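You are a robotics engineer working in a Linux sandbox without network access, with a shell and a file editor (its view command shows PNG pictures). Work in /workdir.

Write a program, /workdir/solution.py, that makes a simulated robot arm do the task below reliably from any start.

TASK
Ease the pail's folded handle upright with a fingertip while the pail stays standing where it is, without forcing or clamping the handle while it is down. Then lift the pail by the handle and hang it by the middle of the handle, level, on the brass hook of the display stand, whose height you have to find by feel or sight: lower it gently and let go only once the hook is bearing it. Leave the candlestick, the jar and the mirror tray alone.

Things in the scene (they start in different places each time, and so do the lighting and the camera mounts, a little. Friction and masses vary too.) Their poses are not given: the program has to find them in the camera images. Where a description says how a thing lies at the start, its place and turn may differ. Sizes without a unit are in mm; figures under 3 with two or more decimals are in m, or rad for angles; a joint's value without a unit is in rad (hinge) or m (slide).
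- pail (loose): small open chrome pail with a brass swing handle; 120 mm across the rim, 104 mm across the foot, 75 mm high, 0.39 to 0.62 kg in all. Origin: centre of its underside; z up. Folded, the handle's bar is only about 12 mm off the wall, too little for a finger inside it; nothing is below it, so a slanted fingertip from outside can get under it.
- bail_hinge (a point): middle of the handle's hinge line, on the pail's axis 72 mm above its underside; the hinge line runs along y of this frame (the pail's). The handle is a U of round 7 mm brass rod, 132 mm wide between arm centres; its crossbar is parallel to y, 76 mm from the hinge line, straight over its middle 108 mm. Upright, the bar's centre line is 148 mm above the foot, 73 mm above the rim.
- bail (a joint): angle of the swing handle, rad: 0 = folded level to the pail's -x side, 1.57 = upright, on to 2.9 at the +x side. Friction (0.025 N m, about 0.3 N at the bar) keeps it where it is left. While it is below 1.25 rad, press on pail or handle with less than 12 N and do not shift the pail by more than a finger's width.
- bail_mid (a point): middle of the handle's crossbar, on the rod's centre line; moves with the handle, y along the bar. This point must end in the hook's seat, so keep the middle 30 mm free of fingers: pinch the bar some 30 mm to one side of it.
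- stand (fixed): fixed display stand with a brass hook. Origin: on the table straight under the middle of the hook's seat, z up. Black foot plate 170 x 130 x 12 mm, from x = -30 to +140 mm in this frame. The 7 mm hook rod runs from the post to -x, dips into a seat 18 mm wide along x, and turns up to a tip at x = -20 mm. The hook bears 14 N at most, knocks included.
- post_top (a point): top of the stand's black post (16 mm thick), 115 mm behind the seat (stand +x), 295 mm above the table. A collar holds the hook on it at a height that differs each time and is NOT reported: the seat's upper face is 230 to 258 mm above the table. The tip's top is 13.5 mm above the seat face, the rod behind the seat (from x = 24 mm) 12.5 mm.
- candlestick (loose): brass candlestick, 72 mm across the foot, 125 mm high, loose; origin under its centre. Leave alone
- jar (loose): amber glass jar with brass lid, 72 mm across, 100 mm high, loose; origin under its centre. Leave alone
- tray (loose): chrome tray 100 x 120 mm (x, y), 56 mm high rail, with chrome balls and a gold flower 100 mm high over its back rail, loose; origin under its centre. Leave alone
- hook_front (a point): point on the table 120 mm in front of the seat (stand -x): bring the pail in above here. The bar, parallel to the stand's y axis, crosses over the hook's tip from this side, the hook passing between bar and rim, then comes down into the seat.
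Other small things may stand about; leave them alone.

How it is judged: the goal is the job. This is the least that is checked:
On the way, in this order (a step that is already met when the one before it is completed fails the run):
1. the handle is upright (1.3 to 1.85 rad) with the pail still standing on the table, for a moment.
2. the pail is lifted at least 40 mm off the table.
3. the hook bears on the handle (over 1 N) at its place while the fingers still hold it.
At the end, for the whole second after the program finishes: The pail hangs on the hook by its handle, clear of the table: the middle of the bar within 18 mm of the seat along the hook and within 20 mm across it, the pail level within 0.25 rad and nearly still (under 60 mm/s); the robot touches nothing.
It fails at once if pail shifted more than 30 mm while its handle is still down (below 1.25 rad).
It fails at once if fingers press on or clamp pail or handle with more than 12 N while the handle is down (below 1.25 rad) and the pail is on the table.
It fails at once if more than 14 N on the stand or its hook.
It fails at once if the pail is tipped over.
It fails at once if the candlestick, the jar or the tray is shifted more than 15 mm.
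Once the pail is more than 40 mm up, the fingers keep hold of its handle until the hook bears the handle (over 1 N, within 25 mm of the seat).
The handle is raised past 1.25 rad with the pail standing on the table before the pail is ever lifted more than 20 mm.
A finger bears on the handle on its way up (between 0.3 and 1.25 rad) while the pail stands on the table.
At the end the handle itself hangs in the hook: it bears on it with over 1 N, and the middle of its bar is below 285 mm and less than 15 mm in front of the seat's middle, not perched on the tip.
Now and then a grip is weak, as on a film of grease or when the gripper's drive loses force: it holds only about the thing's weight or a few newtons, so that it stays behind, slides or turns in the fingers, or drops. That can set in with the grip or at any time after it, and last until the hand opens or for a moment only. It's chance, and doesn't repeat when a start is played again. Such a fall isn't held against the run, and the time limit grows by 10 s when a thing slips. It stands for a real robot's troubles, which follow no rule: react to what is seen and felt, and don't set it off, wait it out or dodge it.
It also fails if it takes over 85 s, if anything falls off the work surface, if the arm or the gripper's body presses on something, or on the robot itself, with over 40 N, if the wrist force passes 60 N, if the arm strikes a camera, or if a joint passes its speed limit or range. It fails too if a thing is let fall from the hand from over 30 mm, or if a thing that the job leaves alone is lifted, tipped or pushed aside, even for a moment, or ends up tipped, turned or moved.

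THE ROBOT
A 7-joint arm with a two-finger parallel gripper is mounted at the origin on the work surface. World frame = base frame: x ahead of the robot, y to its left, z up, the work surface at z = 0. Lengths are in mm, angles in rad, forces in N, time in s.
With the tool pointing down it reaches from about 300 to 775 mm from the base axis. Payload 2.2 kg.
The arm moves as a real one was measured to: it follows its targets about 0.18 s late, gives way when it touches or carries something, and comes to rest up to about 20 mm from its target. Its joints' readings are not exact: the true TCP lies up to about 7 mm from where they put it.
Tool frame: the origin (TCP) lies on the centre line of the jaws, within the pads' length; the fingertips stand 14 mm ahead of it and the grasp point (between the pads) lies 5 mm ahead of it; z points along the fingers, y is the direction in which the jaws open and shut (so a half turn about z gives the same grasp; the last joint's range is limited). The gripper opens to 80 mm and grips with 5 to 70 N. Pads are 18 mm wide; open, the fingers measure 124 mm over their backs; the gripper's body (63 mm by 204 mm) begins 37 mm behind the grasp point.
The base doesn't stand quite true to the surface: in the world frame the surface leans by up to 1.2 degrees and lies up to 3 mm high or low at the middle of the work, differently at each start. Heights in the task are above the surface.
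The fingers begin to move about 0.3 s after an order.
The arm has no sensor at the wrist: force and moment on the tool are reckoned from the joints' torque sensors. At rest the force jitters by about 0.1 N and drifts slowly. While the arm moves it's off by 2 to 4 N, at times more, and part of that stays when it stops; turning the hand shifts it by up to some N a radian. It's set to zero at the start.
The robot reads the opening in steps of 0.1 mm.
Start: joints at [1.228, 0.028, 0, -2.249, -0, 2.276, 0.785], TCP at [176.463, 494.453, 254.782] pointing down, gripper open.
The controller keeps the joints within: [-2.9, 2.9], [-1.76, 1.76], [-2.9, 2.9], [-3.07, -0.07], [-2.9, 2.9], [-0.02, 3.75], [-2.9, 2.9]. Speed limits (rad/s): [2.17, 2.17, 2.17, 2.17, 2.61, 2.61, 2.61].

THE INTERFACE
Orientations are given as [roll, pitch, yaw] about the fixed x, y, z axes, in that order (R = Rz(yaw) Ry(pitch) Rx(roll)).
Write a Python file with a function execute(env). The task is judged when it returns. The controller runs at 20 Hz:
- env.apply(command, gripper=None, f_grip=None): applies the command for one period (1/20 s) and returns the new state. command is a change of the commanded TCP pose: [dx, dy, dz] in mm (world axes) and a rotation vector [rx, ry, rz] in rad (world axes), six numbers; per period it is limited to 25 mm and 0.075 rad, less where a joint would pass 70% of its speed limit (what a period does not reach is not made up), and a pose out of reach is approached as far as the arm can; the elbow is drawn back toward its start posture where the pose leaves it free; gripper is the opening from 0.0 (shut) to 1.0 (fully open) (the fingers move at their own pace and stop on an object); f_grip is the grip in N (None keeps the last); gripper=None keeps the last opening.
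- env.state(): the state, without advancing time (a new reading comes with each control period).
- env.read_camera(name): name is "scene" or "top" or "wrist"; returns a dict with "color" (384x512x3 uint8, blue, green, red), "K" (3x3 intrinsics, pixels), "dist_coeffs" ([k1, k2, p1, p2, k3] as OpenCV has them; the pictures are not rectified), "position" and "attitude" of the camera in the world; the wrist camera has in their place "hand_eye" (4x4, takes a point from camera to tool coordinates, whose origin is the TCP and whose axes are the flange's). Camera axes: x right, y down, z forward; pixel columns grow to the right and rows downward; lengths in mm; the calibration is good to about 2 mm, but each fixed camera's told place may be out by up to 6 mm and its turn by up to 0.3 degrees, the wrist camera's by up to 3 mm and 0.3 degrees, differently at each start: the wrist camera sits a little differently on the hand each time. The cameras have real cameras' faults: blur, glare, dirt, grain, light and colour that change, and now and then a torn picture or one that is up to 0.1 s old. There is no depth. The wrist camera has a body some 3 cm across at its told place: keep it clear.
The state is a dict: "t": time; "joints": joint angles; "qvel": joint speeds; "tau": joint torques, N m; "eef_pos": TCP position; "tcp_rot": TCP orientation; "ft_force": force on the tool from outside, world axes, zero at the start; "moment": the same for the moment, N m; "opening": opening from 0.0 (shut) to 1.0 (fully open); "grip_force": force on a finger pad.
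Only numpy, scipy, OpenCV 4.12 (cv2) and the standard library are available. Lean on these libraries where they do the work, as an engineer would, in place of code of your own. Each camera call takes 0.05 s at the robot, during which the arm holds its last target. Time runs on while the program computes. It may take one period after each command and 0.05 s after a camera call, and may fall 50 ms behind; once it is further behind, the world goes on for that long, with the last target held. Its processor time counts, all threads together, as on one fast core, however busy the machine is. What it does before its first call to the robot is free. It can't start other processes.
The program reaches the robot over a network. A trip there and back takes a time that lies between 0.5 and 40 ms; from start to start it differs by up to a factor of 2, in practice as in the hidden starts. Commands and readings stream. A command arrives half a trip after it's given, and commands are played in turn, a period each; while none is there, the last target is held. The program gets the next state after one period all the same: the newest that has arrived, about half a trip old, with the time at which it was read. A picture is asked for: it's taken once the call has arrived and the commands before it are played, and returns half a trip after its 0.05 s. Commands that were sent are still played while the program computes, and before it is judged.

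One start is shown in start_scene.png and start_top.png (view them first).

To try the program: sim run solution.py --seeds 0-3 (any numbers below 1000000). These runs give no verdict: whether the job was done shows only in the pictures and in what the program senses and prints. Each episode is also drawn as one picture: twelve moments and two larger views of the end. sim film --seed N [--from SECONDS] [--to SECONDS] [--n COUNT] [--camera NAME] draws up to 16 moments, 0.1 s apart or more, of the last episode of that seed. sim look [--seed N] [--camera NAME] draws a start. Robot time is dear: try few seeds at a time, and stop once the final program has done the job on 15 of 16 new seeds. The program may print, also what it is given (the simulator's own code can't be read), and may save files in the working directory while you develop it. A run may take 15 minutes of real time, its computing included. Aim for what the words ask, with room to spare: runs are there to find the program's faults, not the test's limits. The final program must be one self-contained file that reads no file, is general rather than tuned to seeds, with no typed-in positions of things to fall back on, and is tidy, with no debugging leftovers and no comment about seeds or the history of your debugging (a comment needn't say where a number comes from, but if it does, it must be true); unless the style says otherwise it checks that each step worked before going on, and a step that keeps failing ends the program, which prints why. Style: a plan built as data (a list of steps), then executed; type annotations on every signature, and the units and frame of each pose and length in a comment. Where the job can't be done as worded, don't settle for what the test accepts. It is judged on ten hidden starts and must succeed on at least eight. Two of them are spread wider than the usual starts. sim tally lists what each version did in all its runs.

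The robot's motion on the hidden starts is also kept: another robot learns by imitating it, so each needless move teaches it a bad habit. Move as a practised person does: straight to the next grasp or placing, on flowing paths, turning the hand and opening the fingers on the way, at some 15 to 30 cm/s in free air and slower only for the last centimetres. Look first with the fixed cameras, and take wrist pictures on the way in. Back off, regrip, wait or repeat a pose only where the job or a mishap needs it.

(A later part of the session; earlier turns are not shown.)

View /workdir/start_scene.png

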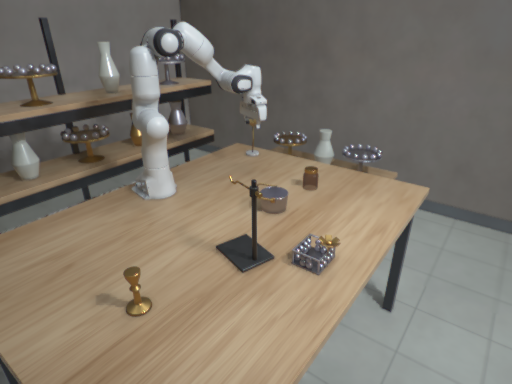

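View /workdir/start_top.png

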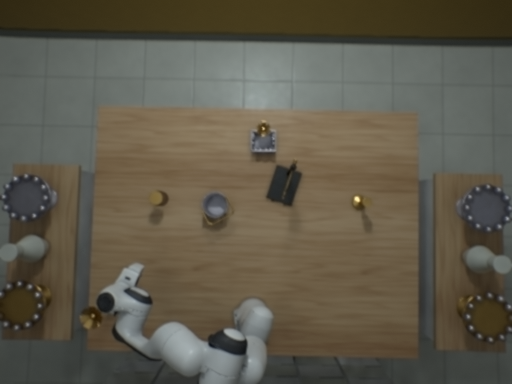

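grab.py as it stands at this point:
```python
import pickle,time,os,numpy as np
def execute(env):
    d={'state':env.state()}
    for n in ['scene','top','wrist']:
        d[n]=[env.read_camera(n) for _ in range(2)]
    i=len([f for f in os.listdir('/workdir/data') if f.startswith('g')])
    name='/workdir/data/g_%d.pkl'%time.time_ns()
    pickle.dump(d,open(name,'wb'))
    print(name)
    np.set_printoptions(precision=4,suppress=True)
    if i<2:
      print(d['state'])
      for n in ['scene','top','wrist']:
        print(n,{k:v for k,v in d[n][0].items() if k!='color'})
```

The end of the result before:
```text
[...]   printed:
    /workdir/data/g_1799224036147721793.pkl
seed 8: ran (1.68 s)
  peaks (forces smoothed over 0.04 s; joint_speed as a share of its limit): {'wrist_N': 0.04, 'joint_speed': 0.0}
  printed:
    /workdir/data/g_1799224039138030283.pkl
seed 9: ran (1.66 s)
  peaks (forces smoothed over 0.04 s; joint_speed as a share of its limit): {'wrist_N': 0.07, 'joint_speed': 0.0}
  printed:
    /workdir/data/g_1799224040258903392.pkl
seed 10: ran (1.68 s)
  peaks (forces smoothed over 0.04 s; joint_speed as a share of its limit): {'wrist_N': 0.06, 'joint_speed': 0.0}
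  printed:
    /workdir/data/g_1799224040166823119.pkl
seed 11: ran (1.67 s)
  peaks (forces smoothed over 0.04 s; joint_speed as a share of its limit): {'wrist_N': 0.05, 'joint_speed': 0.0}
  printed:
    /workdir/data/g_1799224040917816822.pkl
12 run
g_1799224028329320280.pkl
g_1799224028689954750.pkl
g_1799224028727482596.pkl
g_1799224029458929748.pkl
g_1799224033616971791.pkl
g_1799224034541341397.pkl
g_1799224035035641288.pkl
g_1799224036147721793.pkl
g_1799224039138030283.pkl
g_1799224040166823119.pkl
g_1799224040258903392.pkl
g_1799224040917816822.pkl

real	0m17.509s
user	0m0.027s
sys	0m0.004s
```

```bash
cd /workdir/data; i=0; for n in 028329320280 028727482596 028689954750 029458929748 033616971791 035035641288 034541341397 036147721793 039138030283 040258903392 040166823119 040917816822; do mv g_1799224$n.pkl s$i.pkl; i=$((i+1)); done; cd ..
cat > mont.py <<'E'
import pickle,cv2,numpy as np
D=[pickle.load(open(f'data/s{i}.pkl','rb')) for i in range(12)]
for n,(x0,x1,y0,y1) in dict(top=(110,410,90,290),scene=(90,420,110,340)).items():
    ims=[cv2.resize(d[n][0]['color'][y0:y1,x0:x1],None,fx=2,fy=2,interpolation=cv2.INTER_CUBIC) for d in D]
    cv2.imwrite(f'pics/m_{n}.png',np.vstack([np.hstack(ims[i:i+3]) for i in range(0,12,3)]))
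E
python3 mont.py
```

View /workdir/pics/m_top.png

View /workdir/pics/m_scene.png

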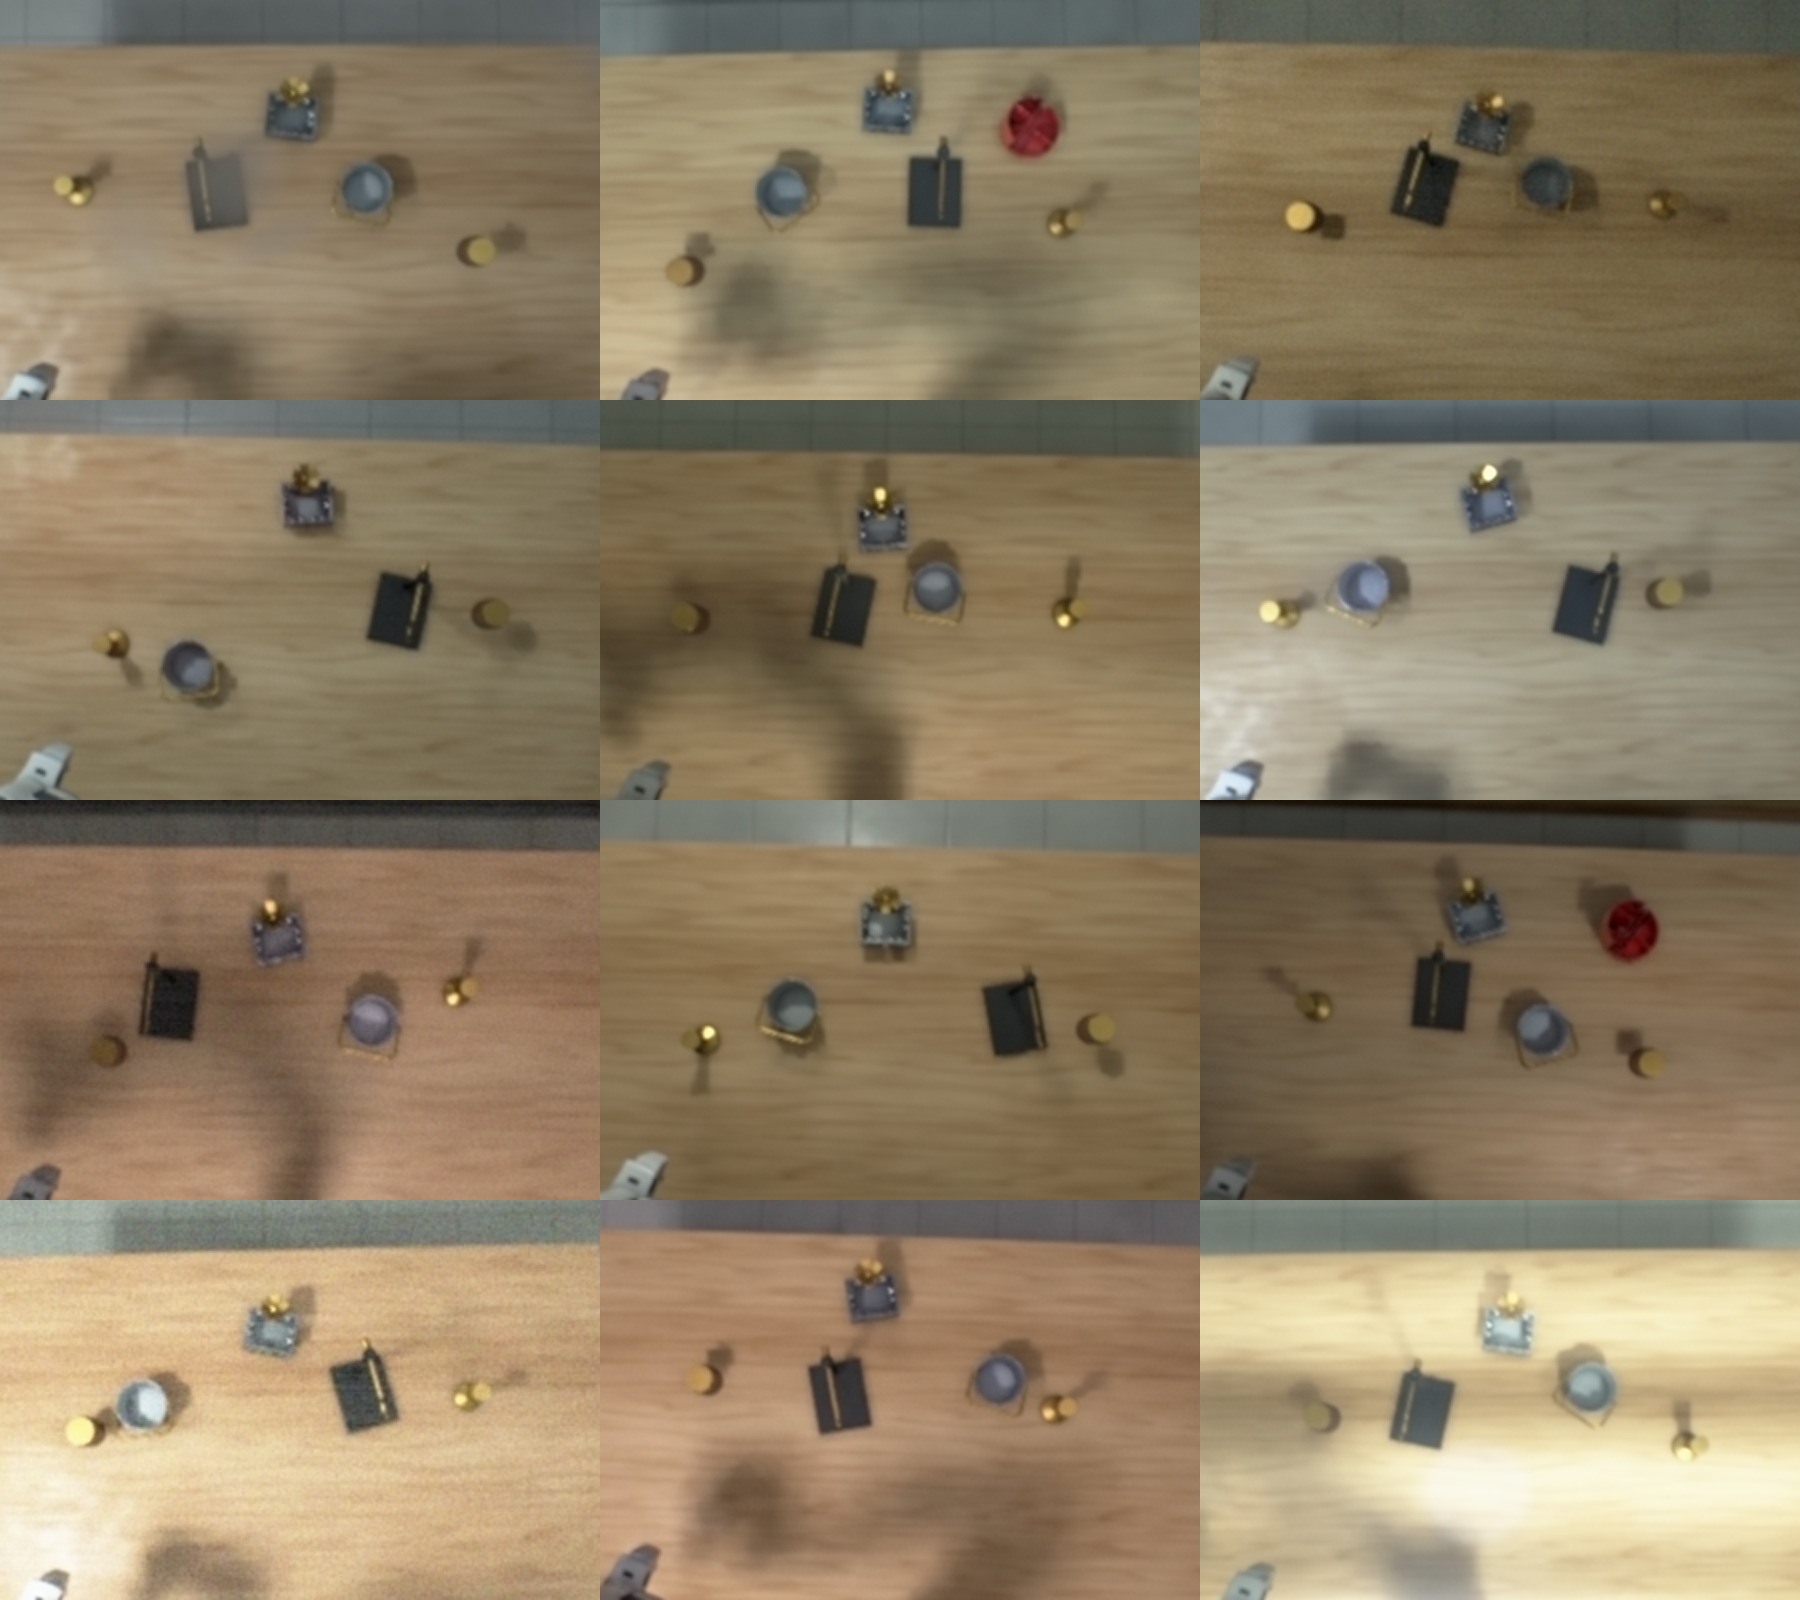

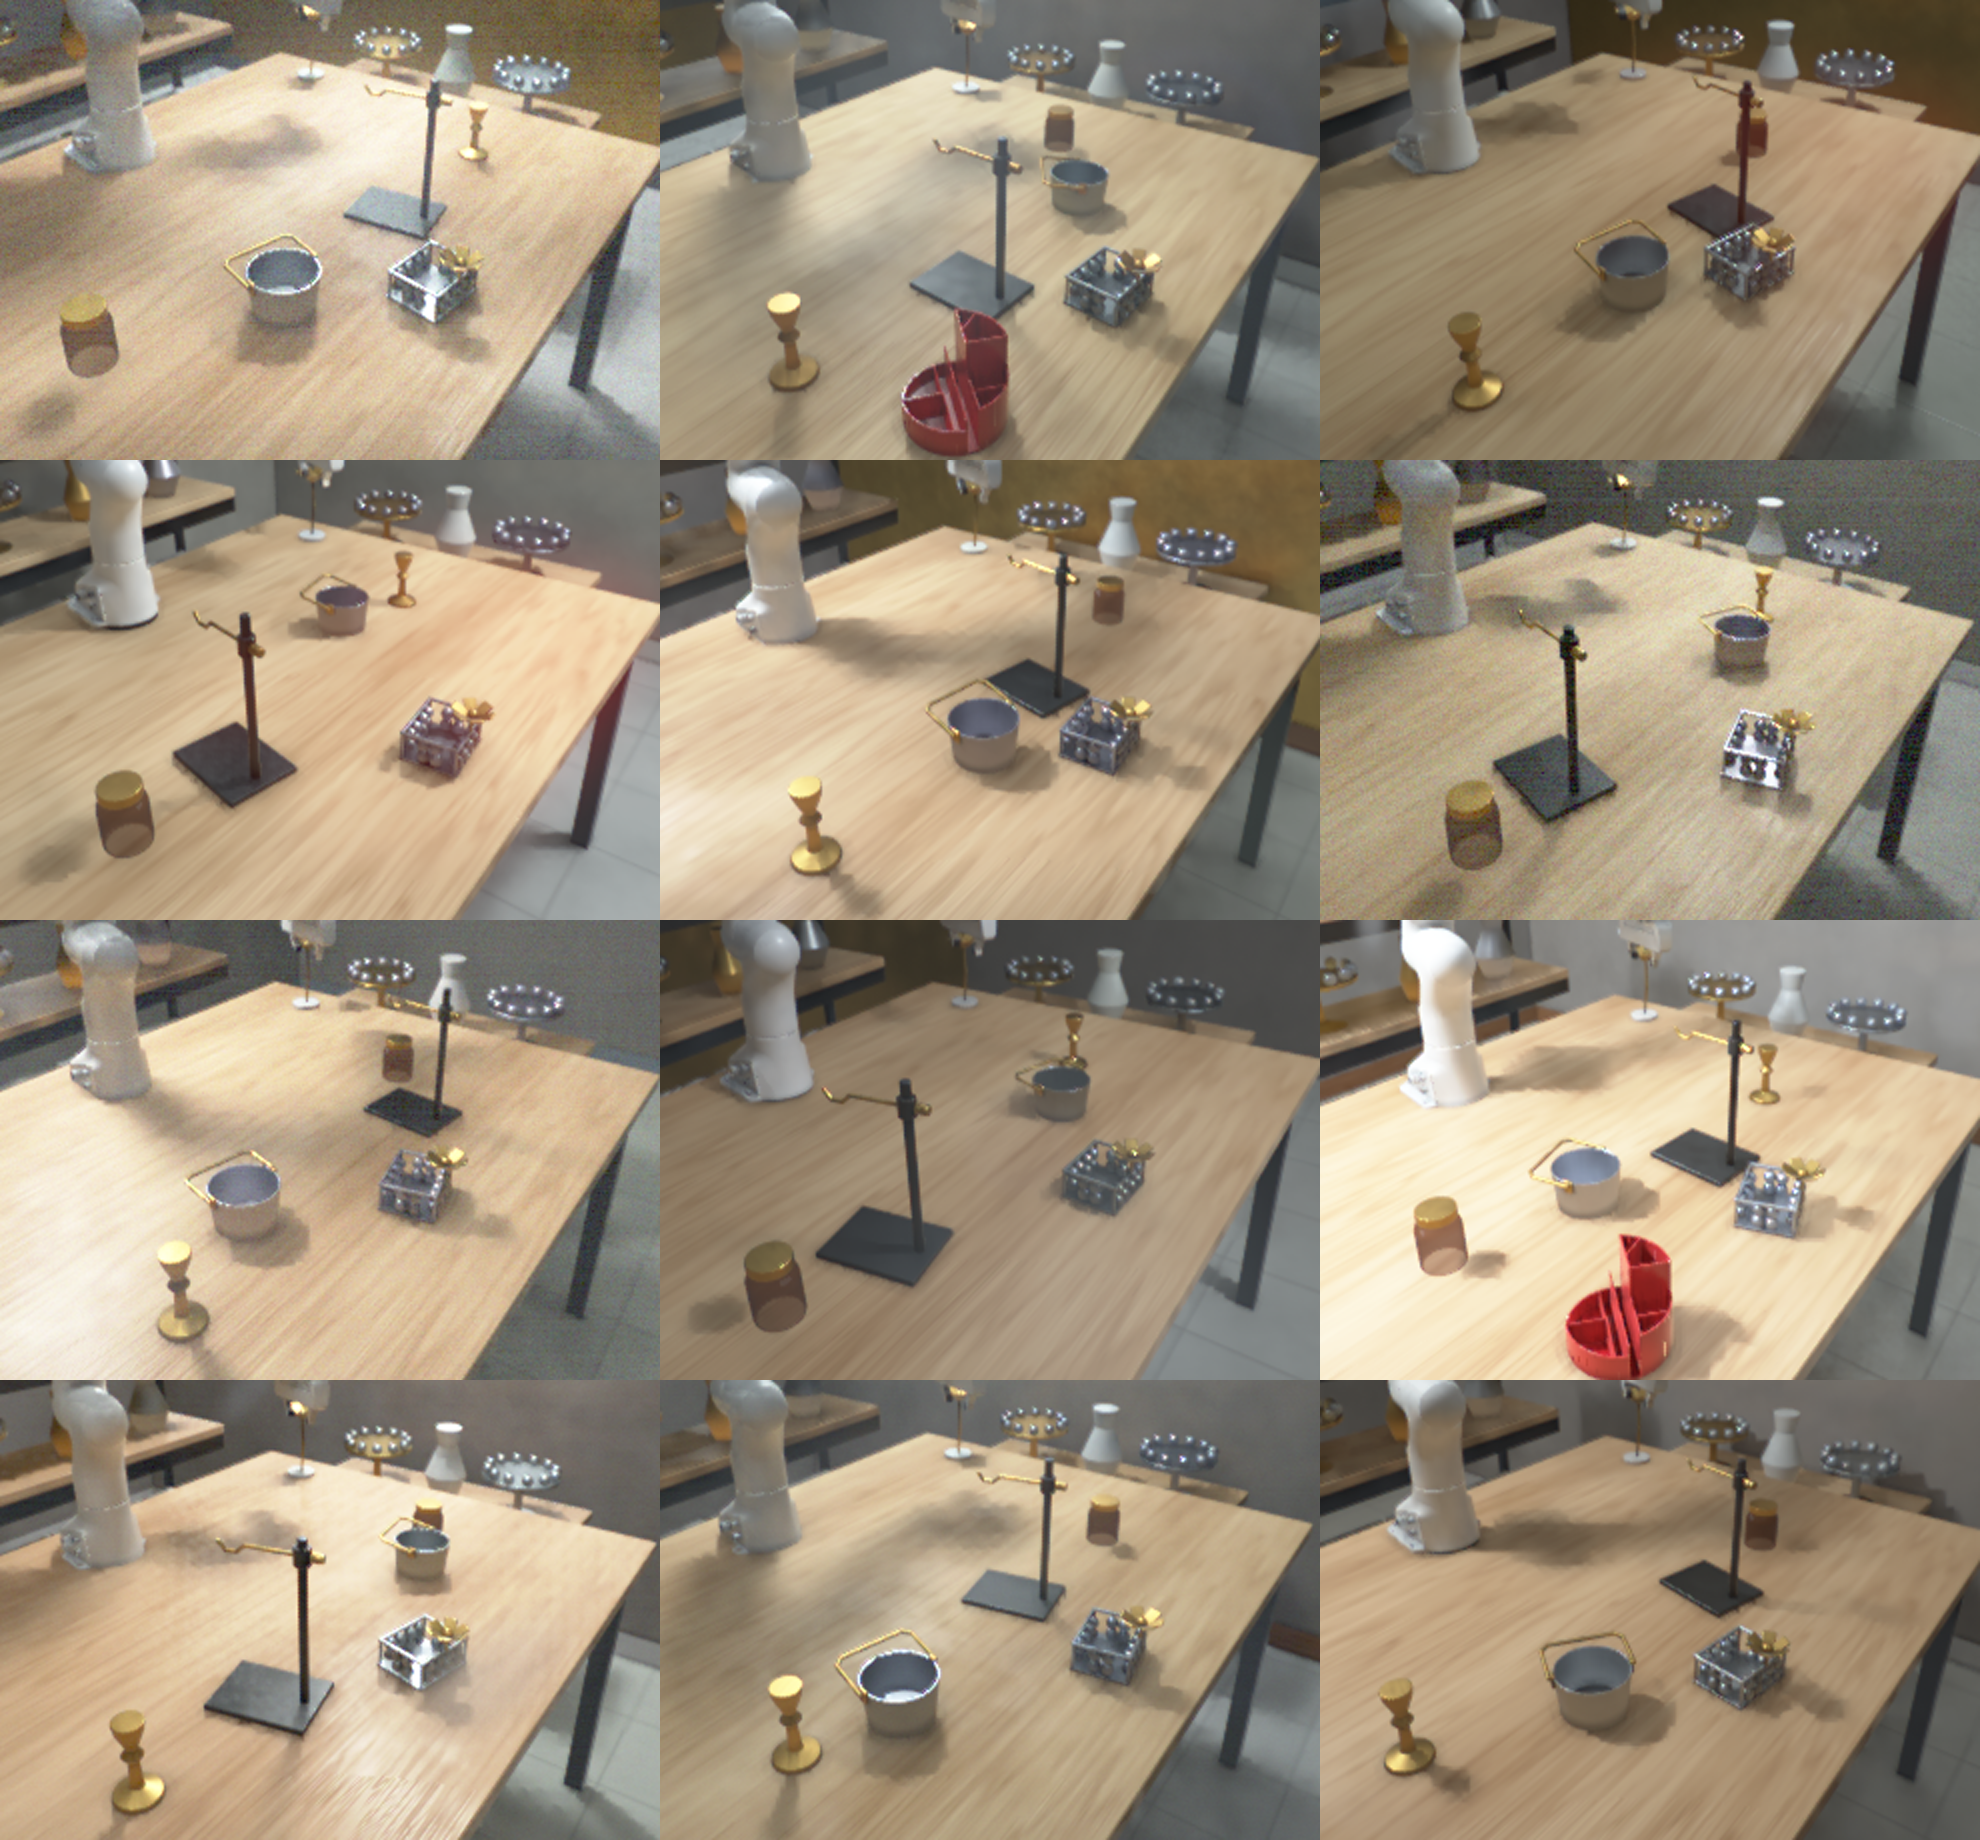

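```bash
cd /workdir; cat > grab.py <<'E'
import pickle,time
def execute(env):
    d={'state':env.state()}
    for n in ['scene','top','scene','top']:
        d.setdefault(n,[]).append(env.read_camera(n))
    name='/workdir/data/g_%d.pkl'%time.time_ns()
    pickle.dump(d,open(name,'wb'))
    print('FILE',name)
E
cat > ren.py <<'E'
import sys,re,os
pre=sys.argv[1]
for l in sys.stdin:
    m=re.match(r'seed (\d+)',l)
    if m: s=m.group(1)
    m=re.search(r'FILE (\S+)',l)
    if m: os.rename(m.group(1),f'/workdir/data/{pre}{s}.pkl')
    elif len(sys.argv)>2: print(l,end='')
E
sim run grab.py --seeds 12-47 | python3 ren.py s; ls data | wc -l
cat > mont.py <<'E'
import pickle,cv2,numpy as np
D=[pickle.load(open(f'data/s{i}.pkl','rb')) for i in range(12,48)]
for n,(x0,x1,y0,y1) in dict(top=(100,420,90,300),scene=(90,420,110,340)).items():
    ims=[cv2.resize(d[n][0]['color'][y0:y1,x0:x1],None,fx=1.2,fy=1.2,interpolation=cv2.INTER_CUBIC) for d in D]
    for i,m in enumerate(ims): cv2.putText(m,str(i+12),(5,20),0,0.7,(255,255,255),2)
    ims+=[ims[0]*0]*4
    cv2.imwrite(f'pics/m_{n}.png',np.vstack([np.hstack(ims[i:i+5]) for i in range(0,40,5)]))
E
python3 mont.py
```

View /workdir/pics/m_top.png

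View /workdir/pics/m_scene.png

```text
48
```

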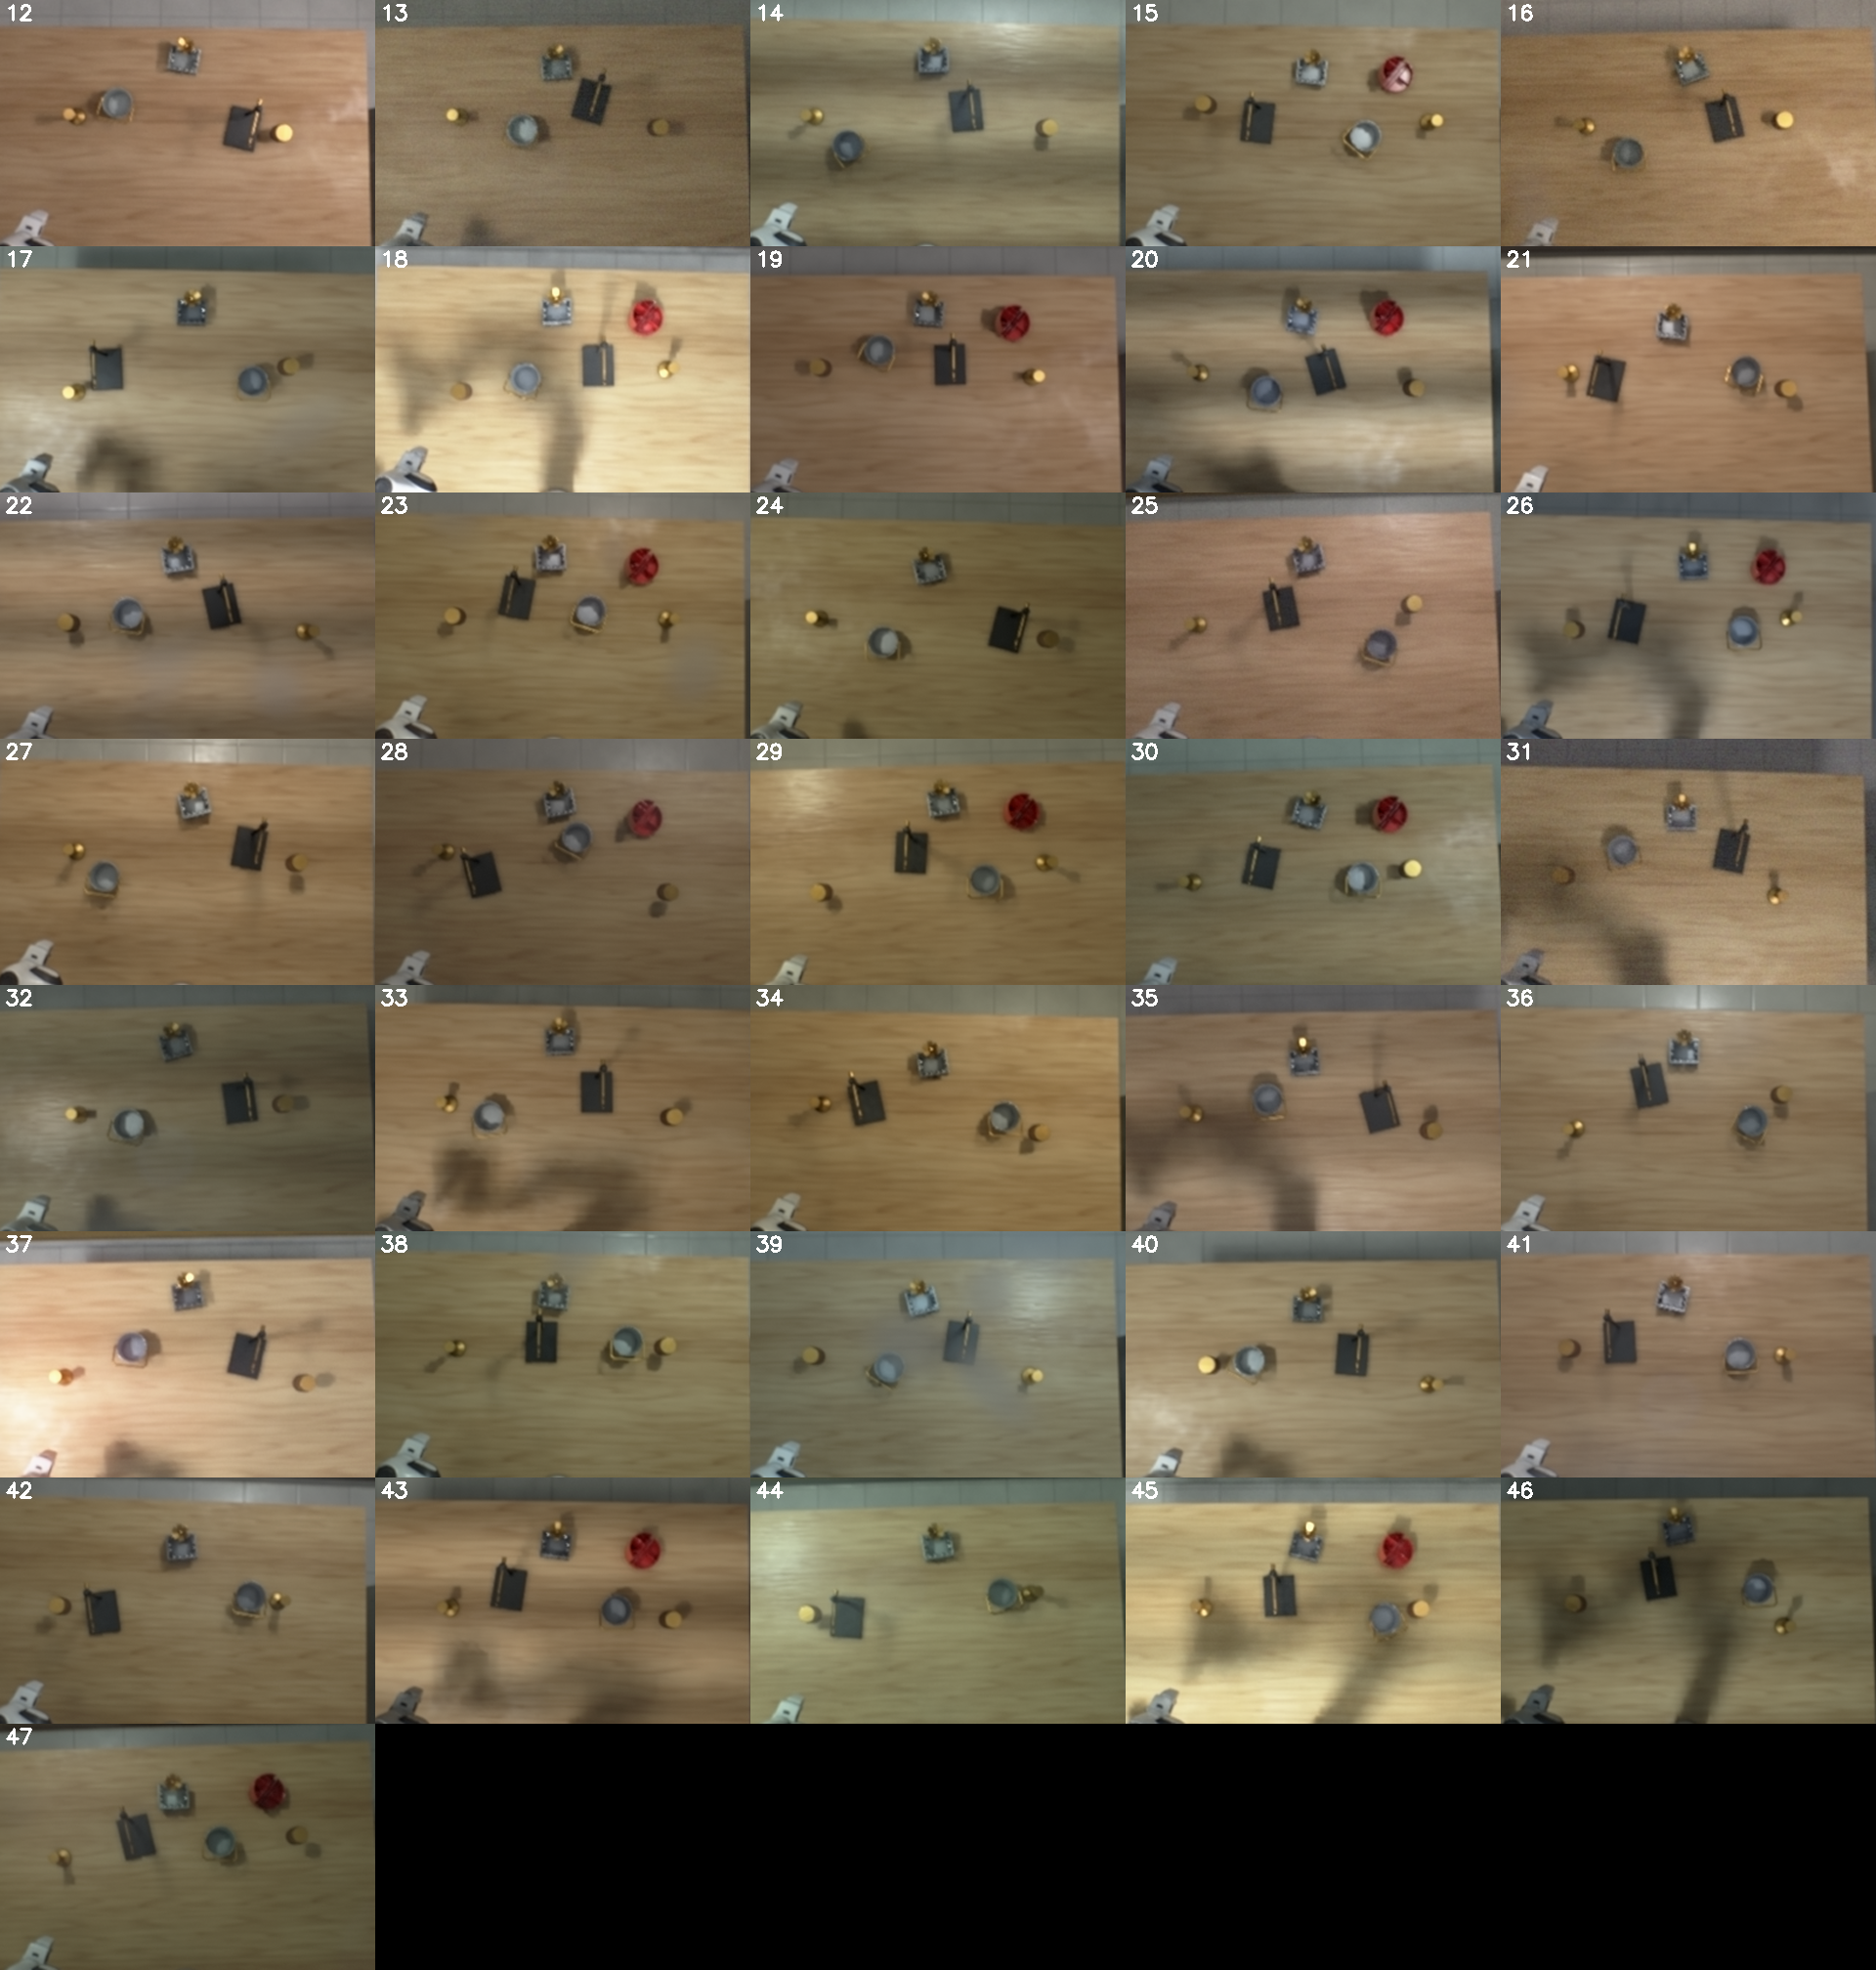

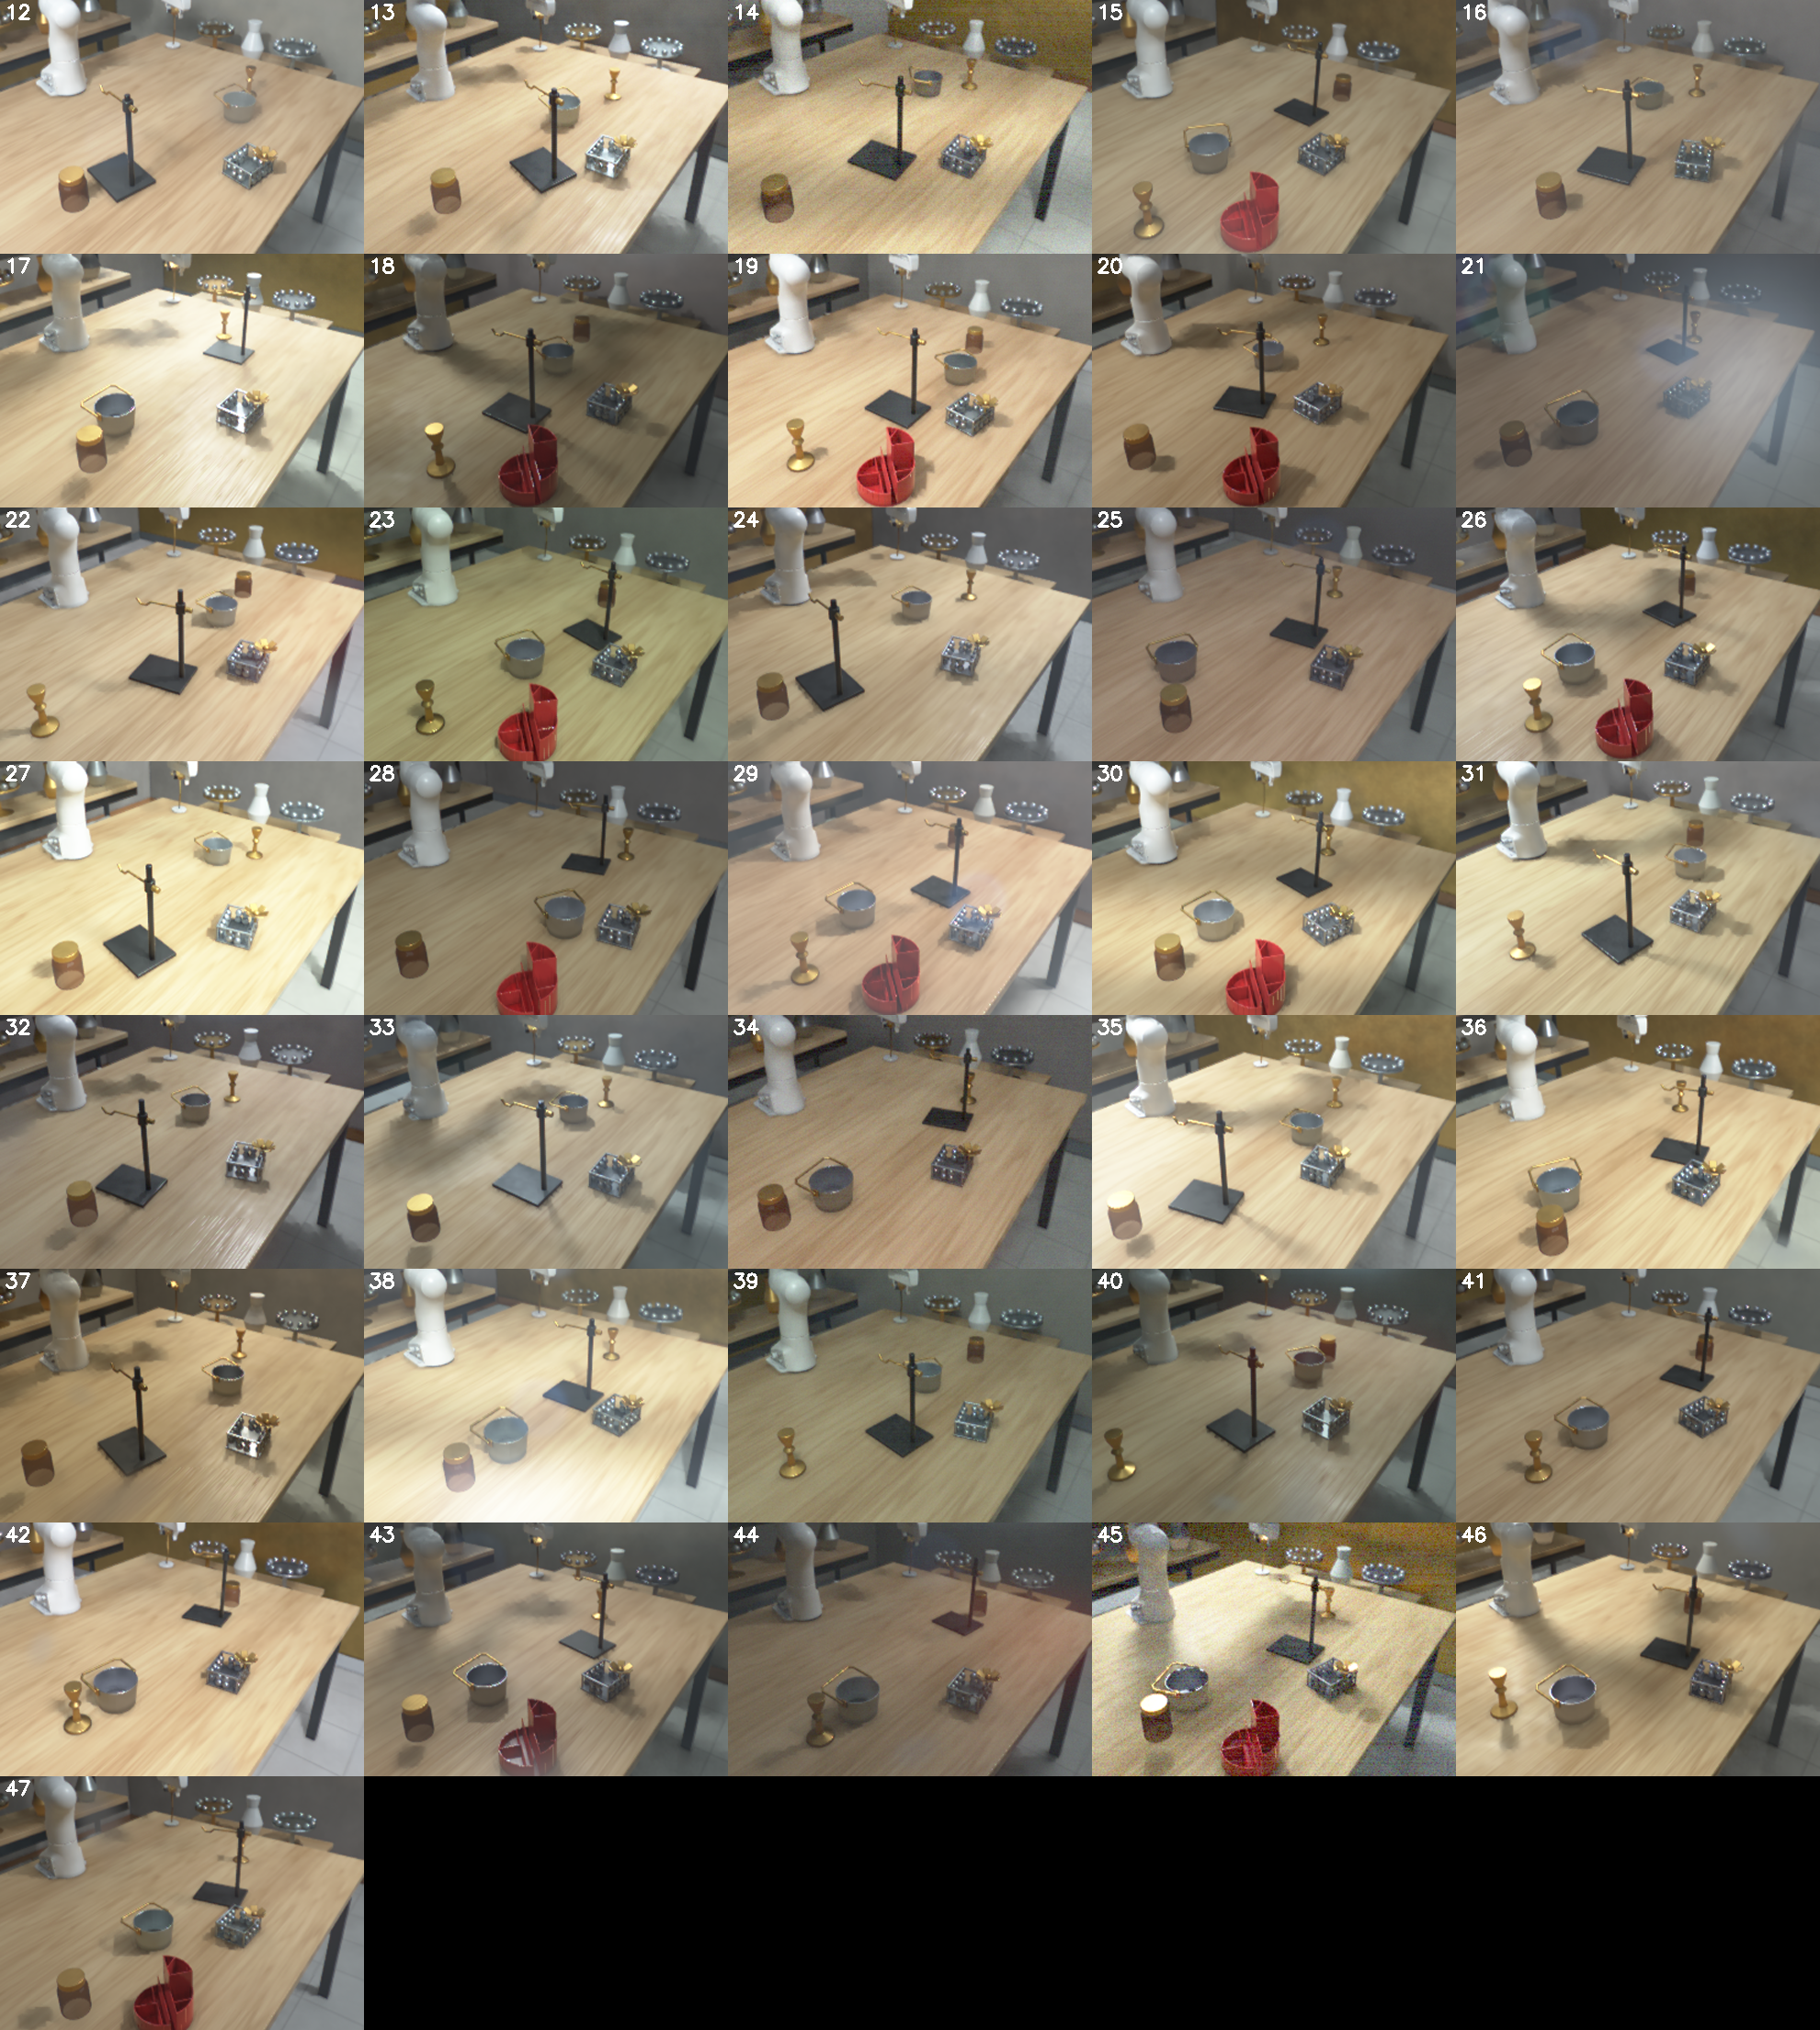

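```bash
cd /workdir; cat > z.py <<'E'
import pickle,cv2,numpy as np
rows=[]
for s,(tx,ty),(sx,sy) in [(0,(292,186),(231,250)),(7,(205,195),(290,195)),(44,(318,190),(208,258)),(45,(325,212),(196,256))]:
    d=pickle.load(open(f'data/s{s}.pkl','rb'));r=[]
    for n,(x,y) in (('top',(tx,ty)),('scene',(sx,sy))):
        im=np.mean([p['color'] for p in d[n]],0).astype(np.float32)
        c=im[y-36:y+36,x-36:x+36]
        L=np.log(c+8); b=L[...,0]-.5*(L[...,2]+L[...,1])
        b=np.clip((b-np.median(b))*250+128,0,255)
        r+=[cv2.resize(c/c.max()*255,None,fx=6,fy=6,interpolation=cv2.INTER_CUBIC),cv2.resize(np.dstack([b]*3),None,fx=6,fy=6,interpolation=cv2.INTER_CUBIC)]
    rows.append(np.hstack(r))
cv2.imwrite('pics/z.png',np.vstack(rows))
E
python3 z.py
```

View /workdir/pics/z.png

```text
[ WARN:0@0.121] global loadsave.cpp:1063 imwrite_ Unsupported depth image for selected encoder is fallbacked to CV_8U.
```

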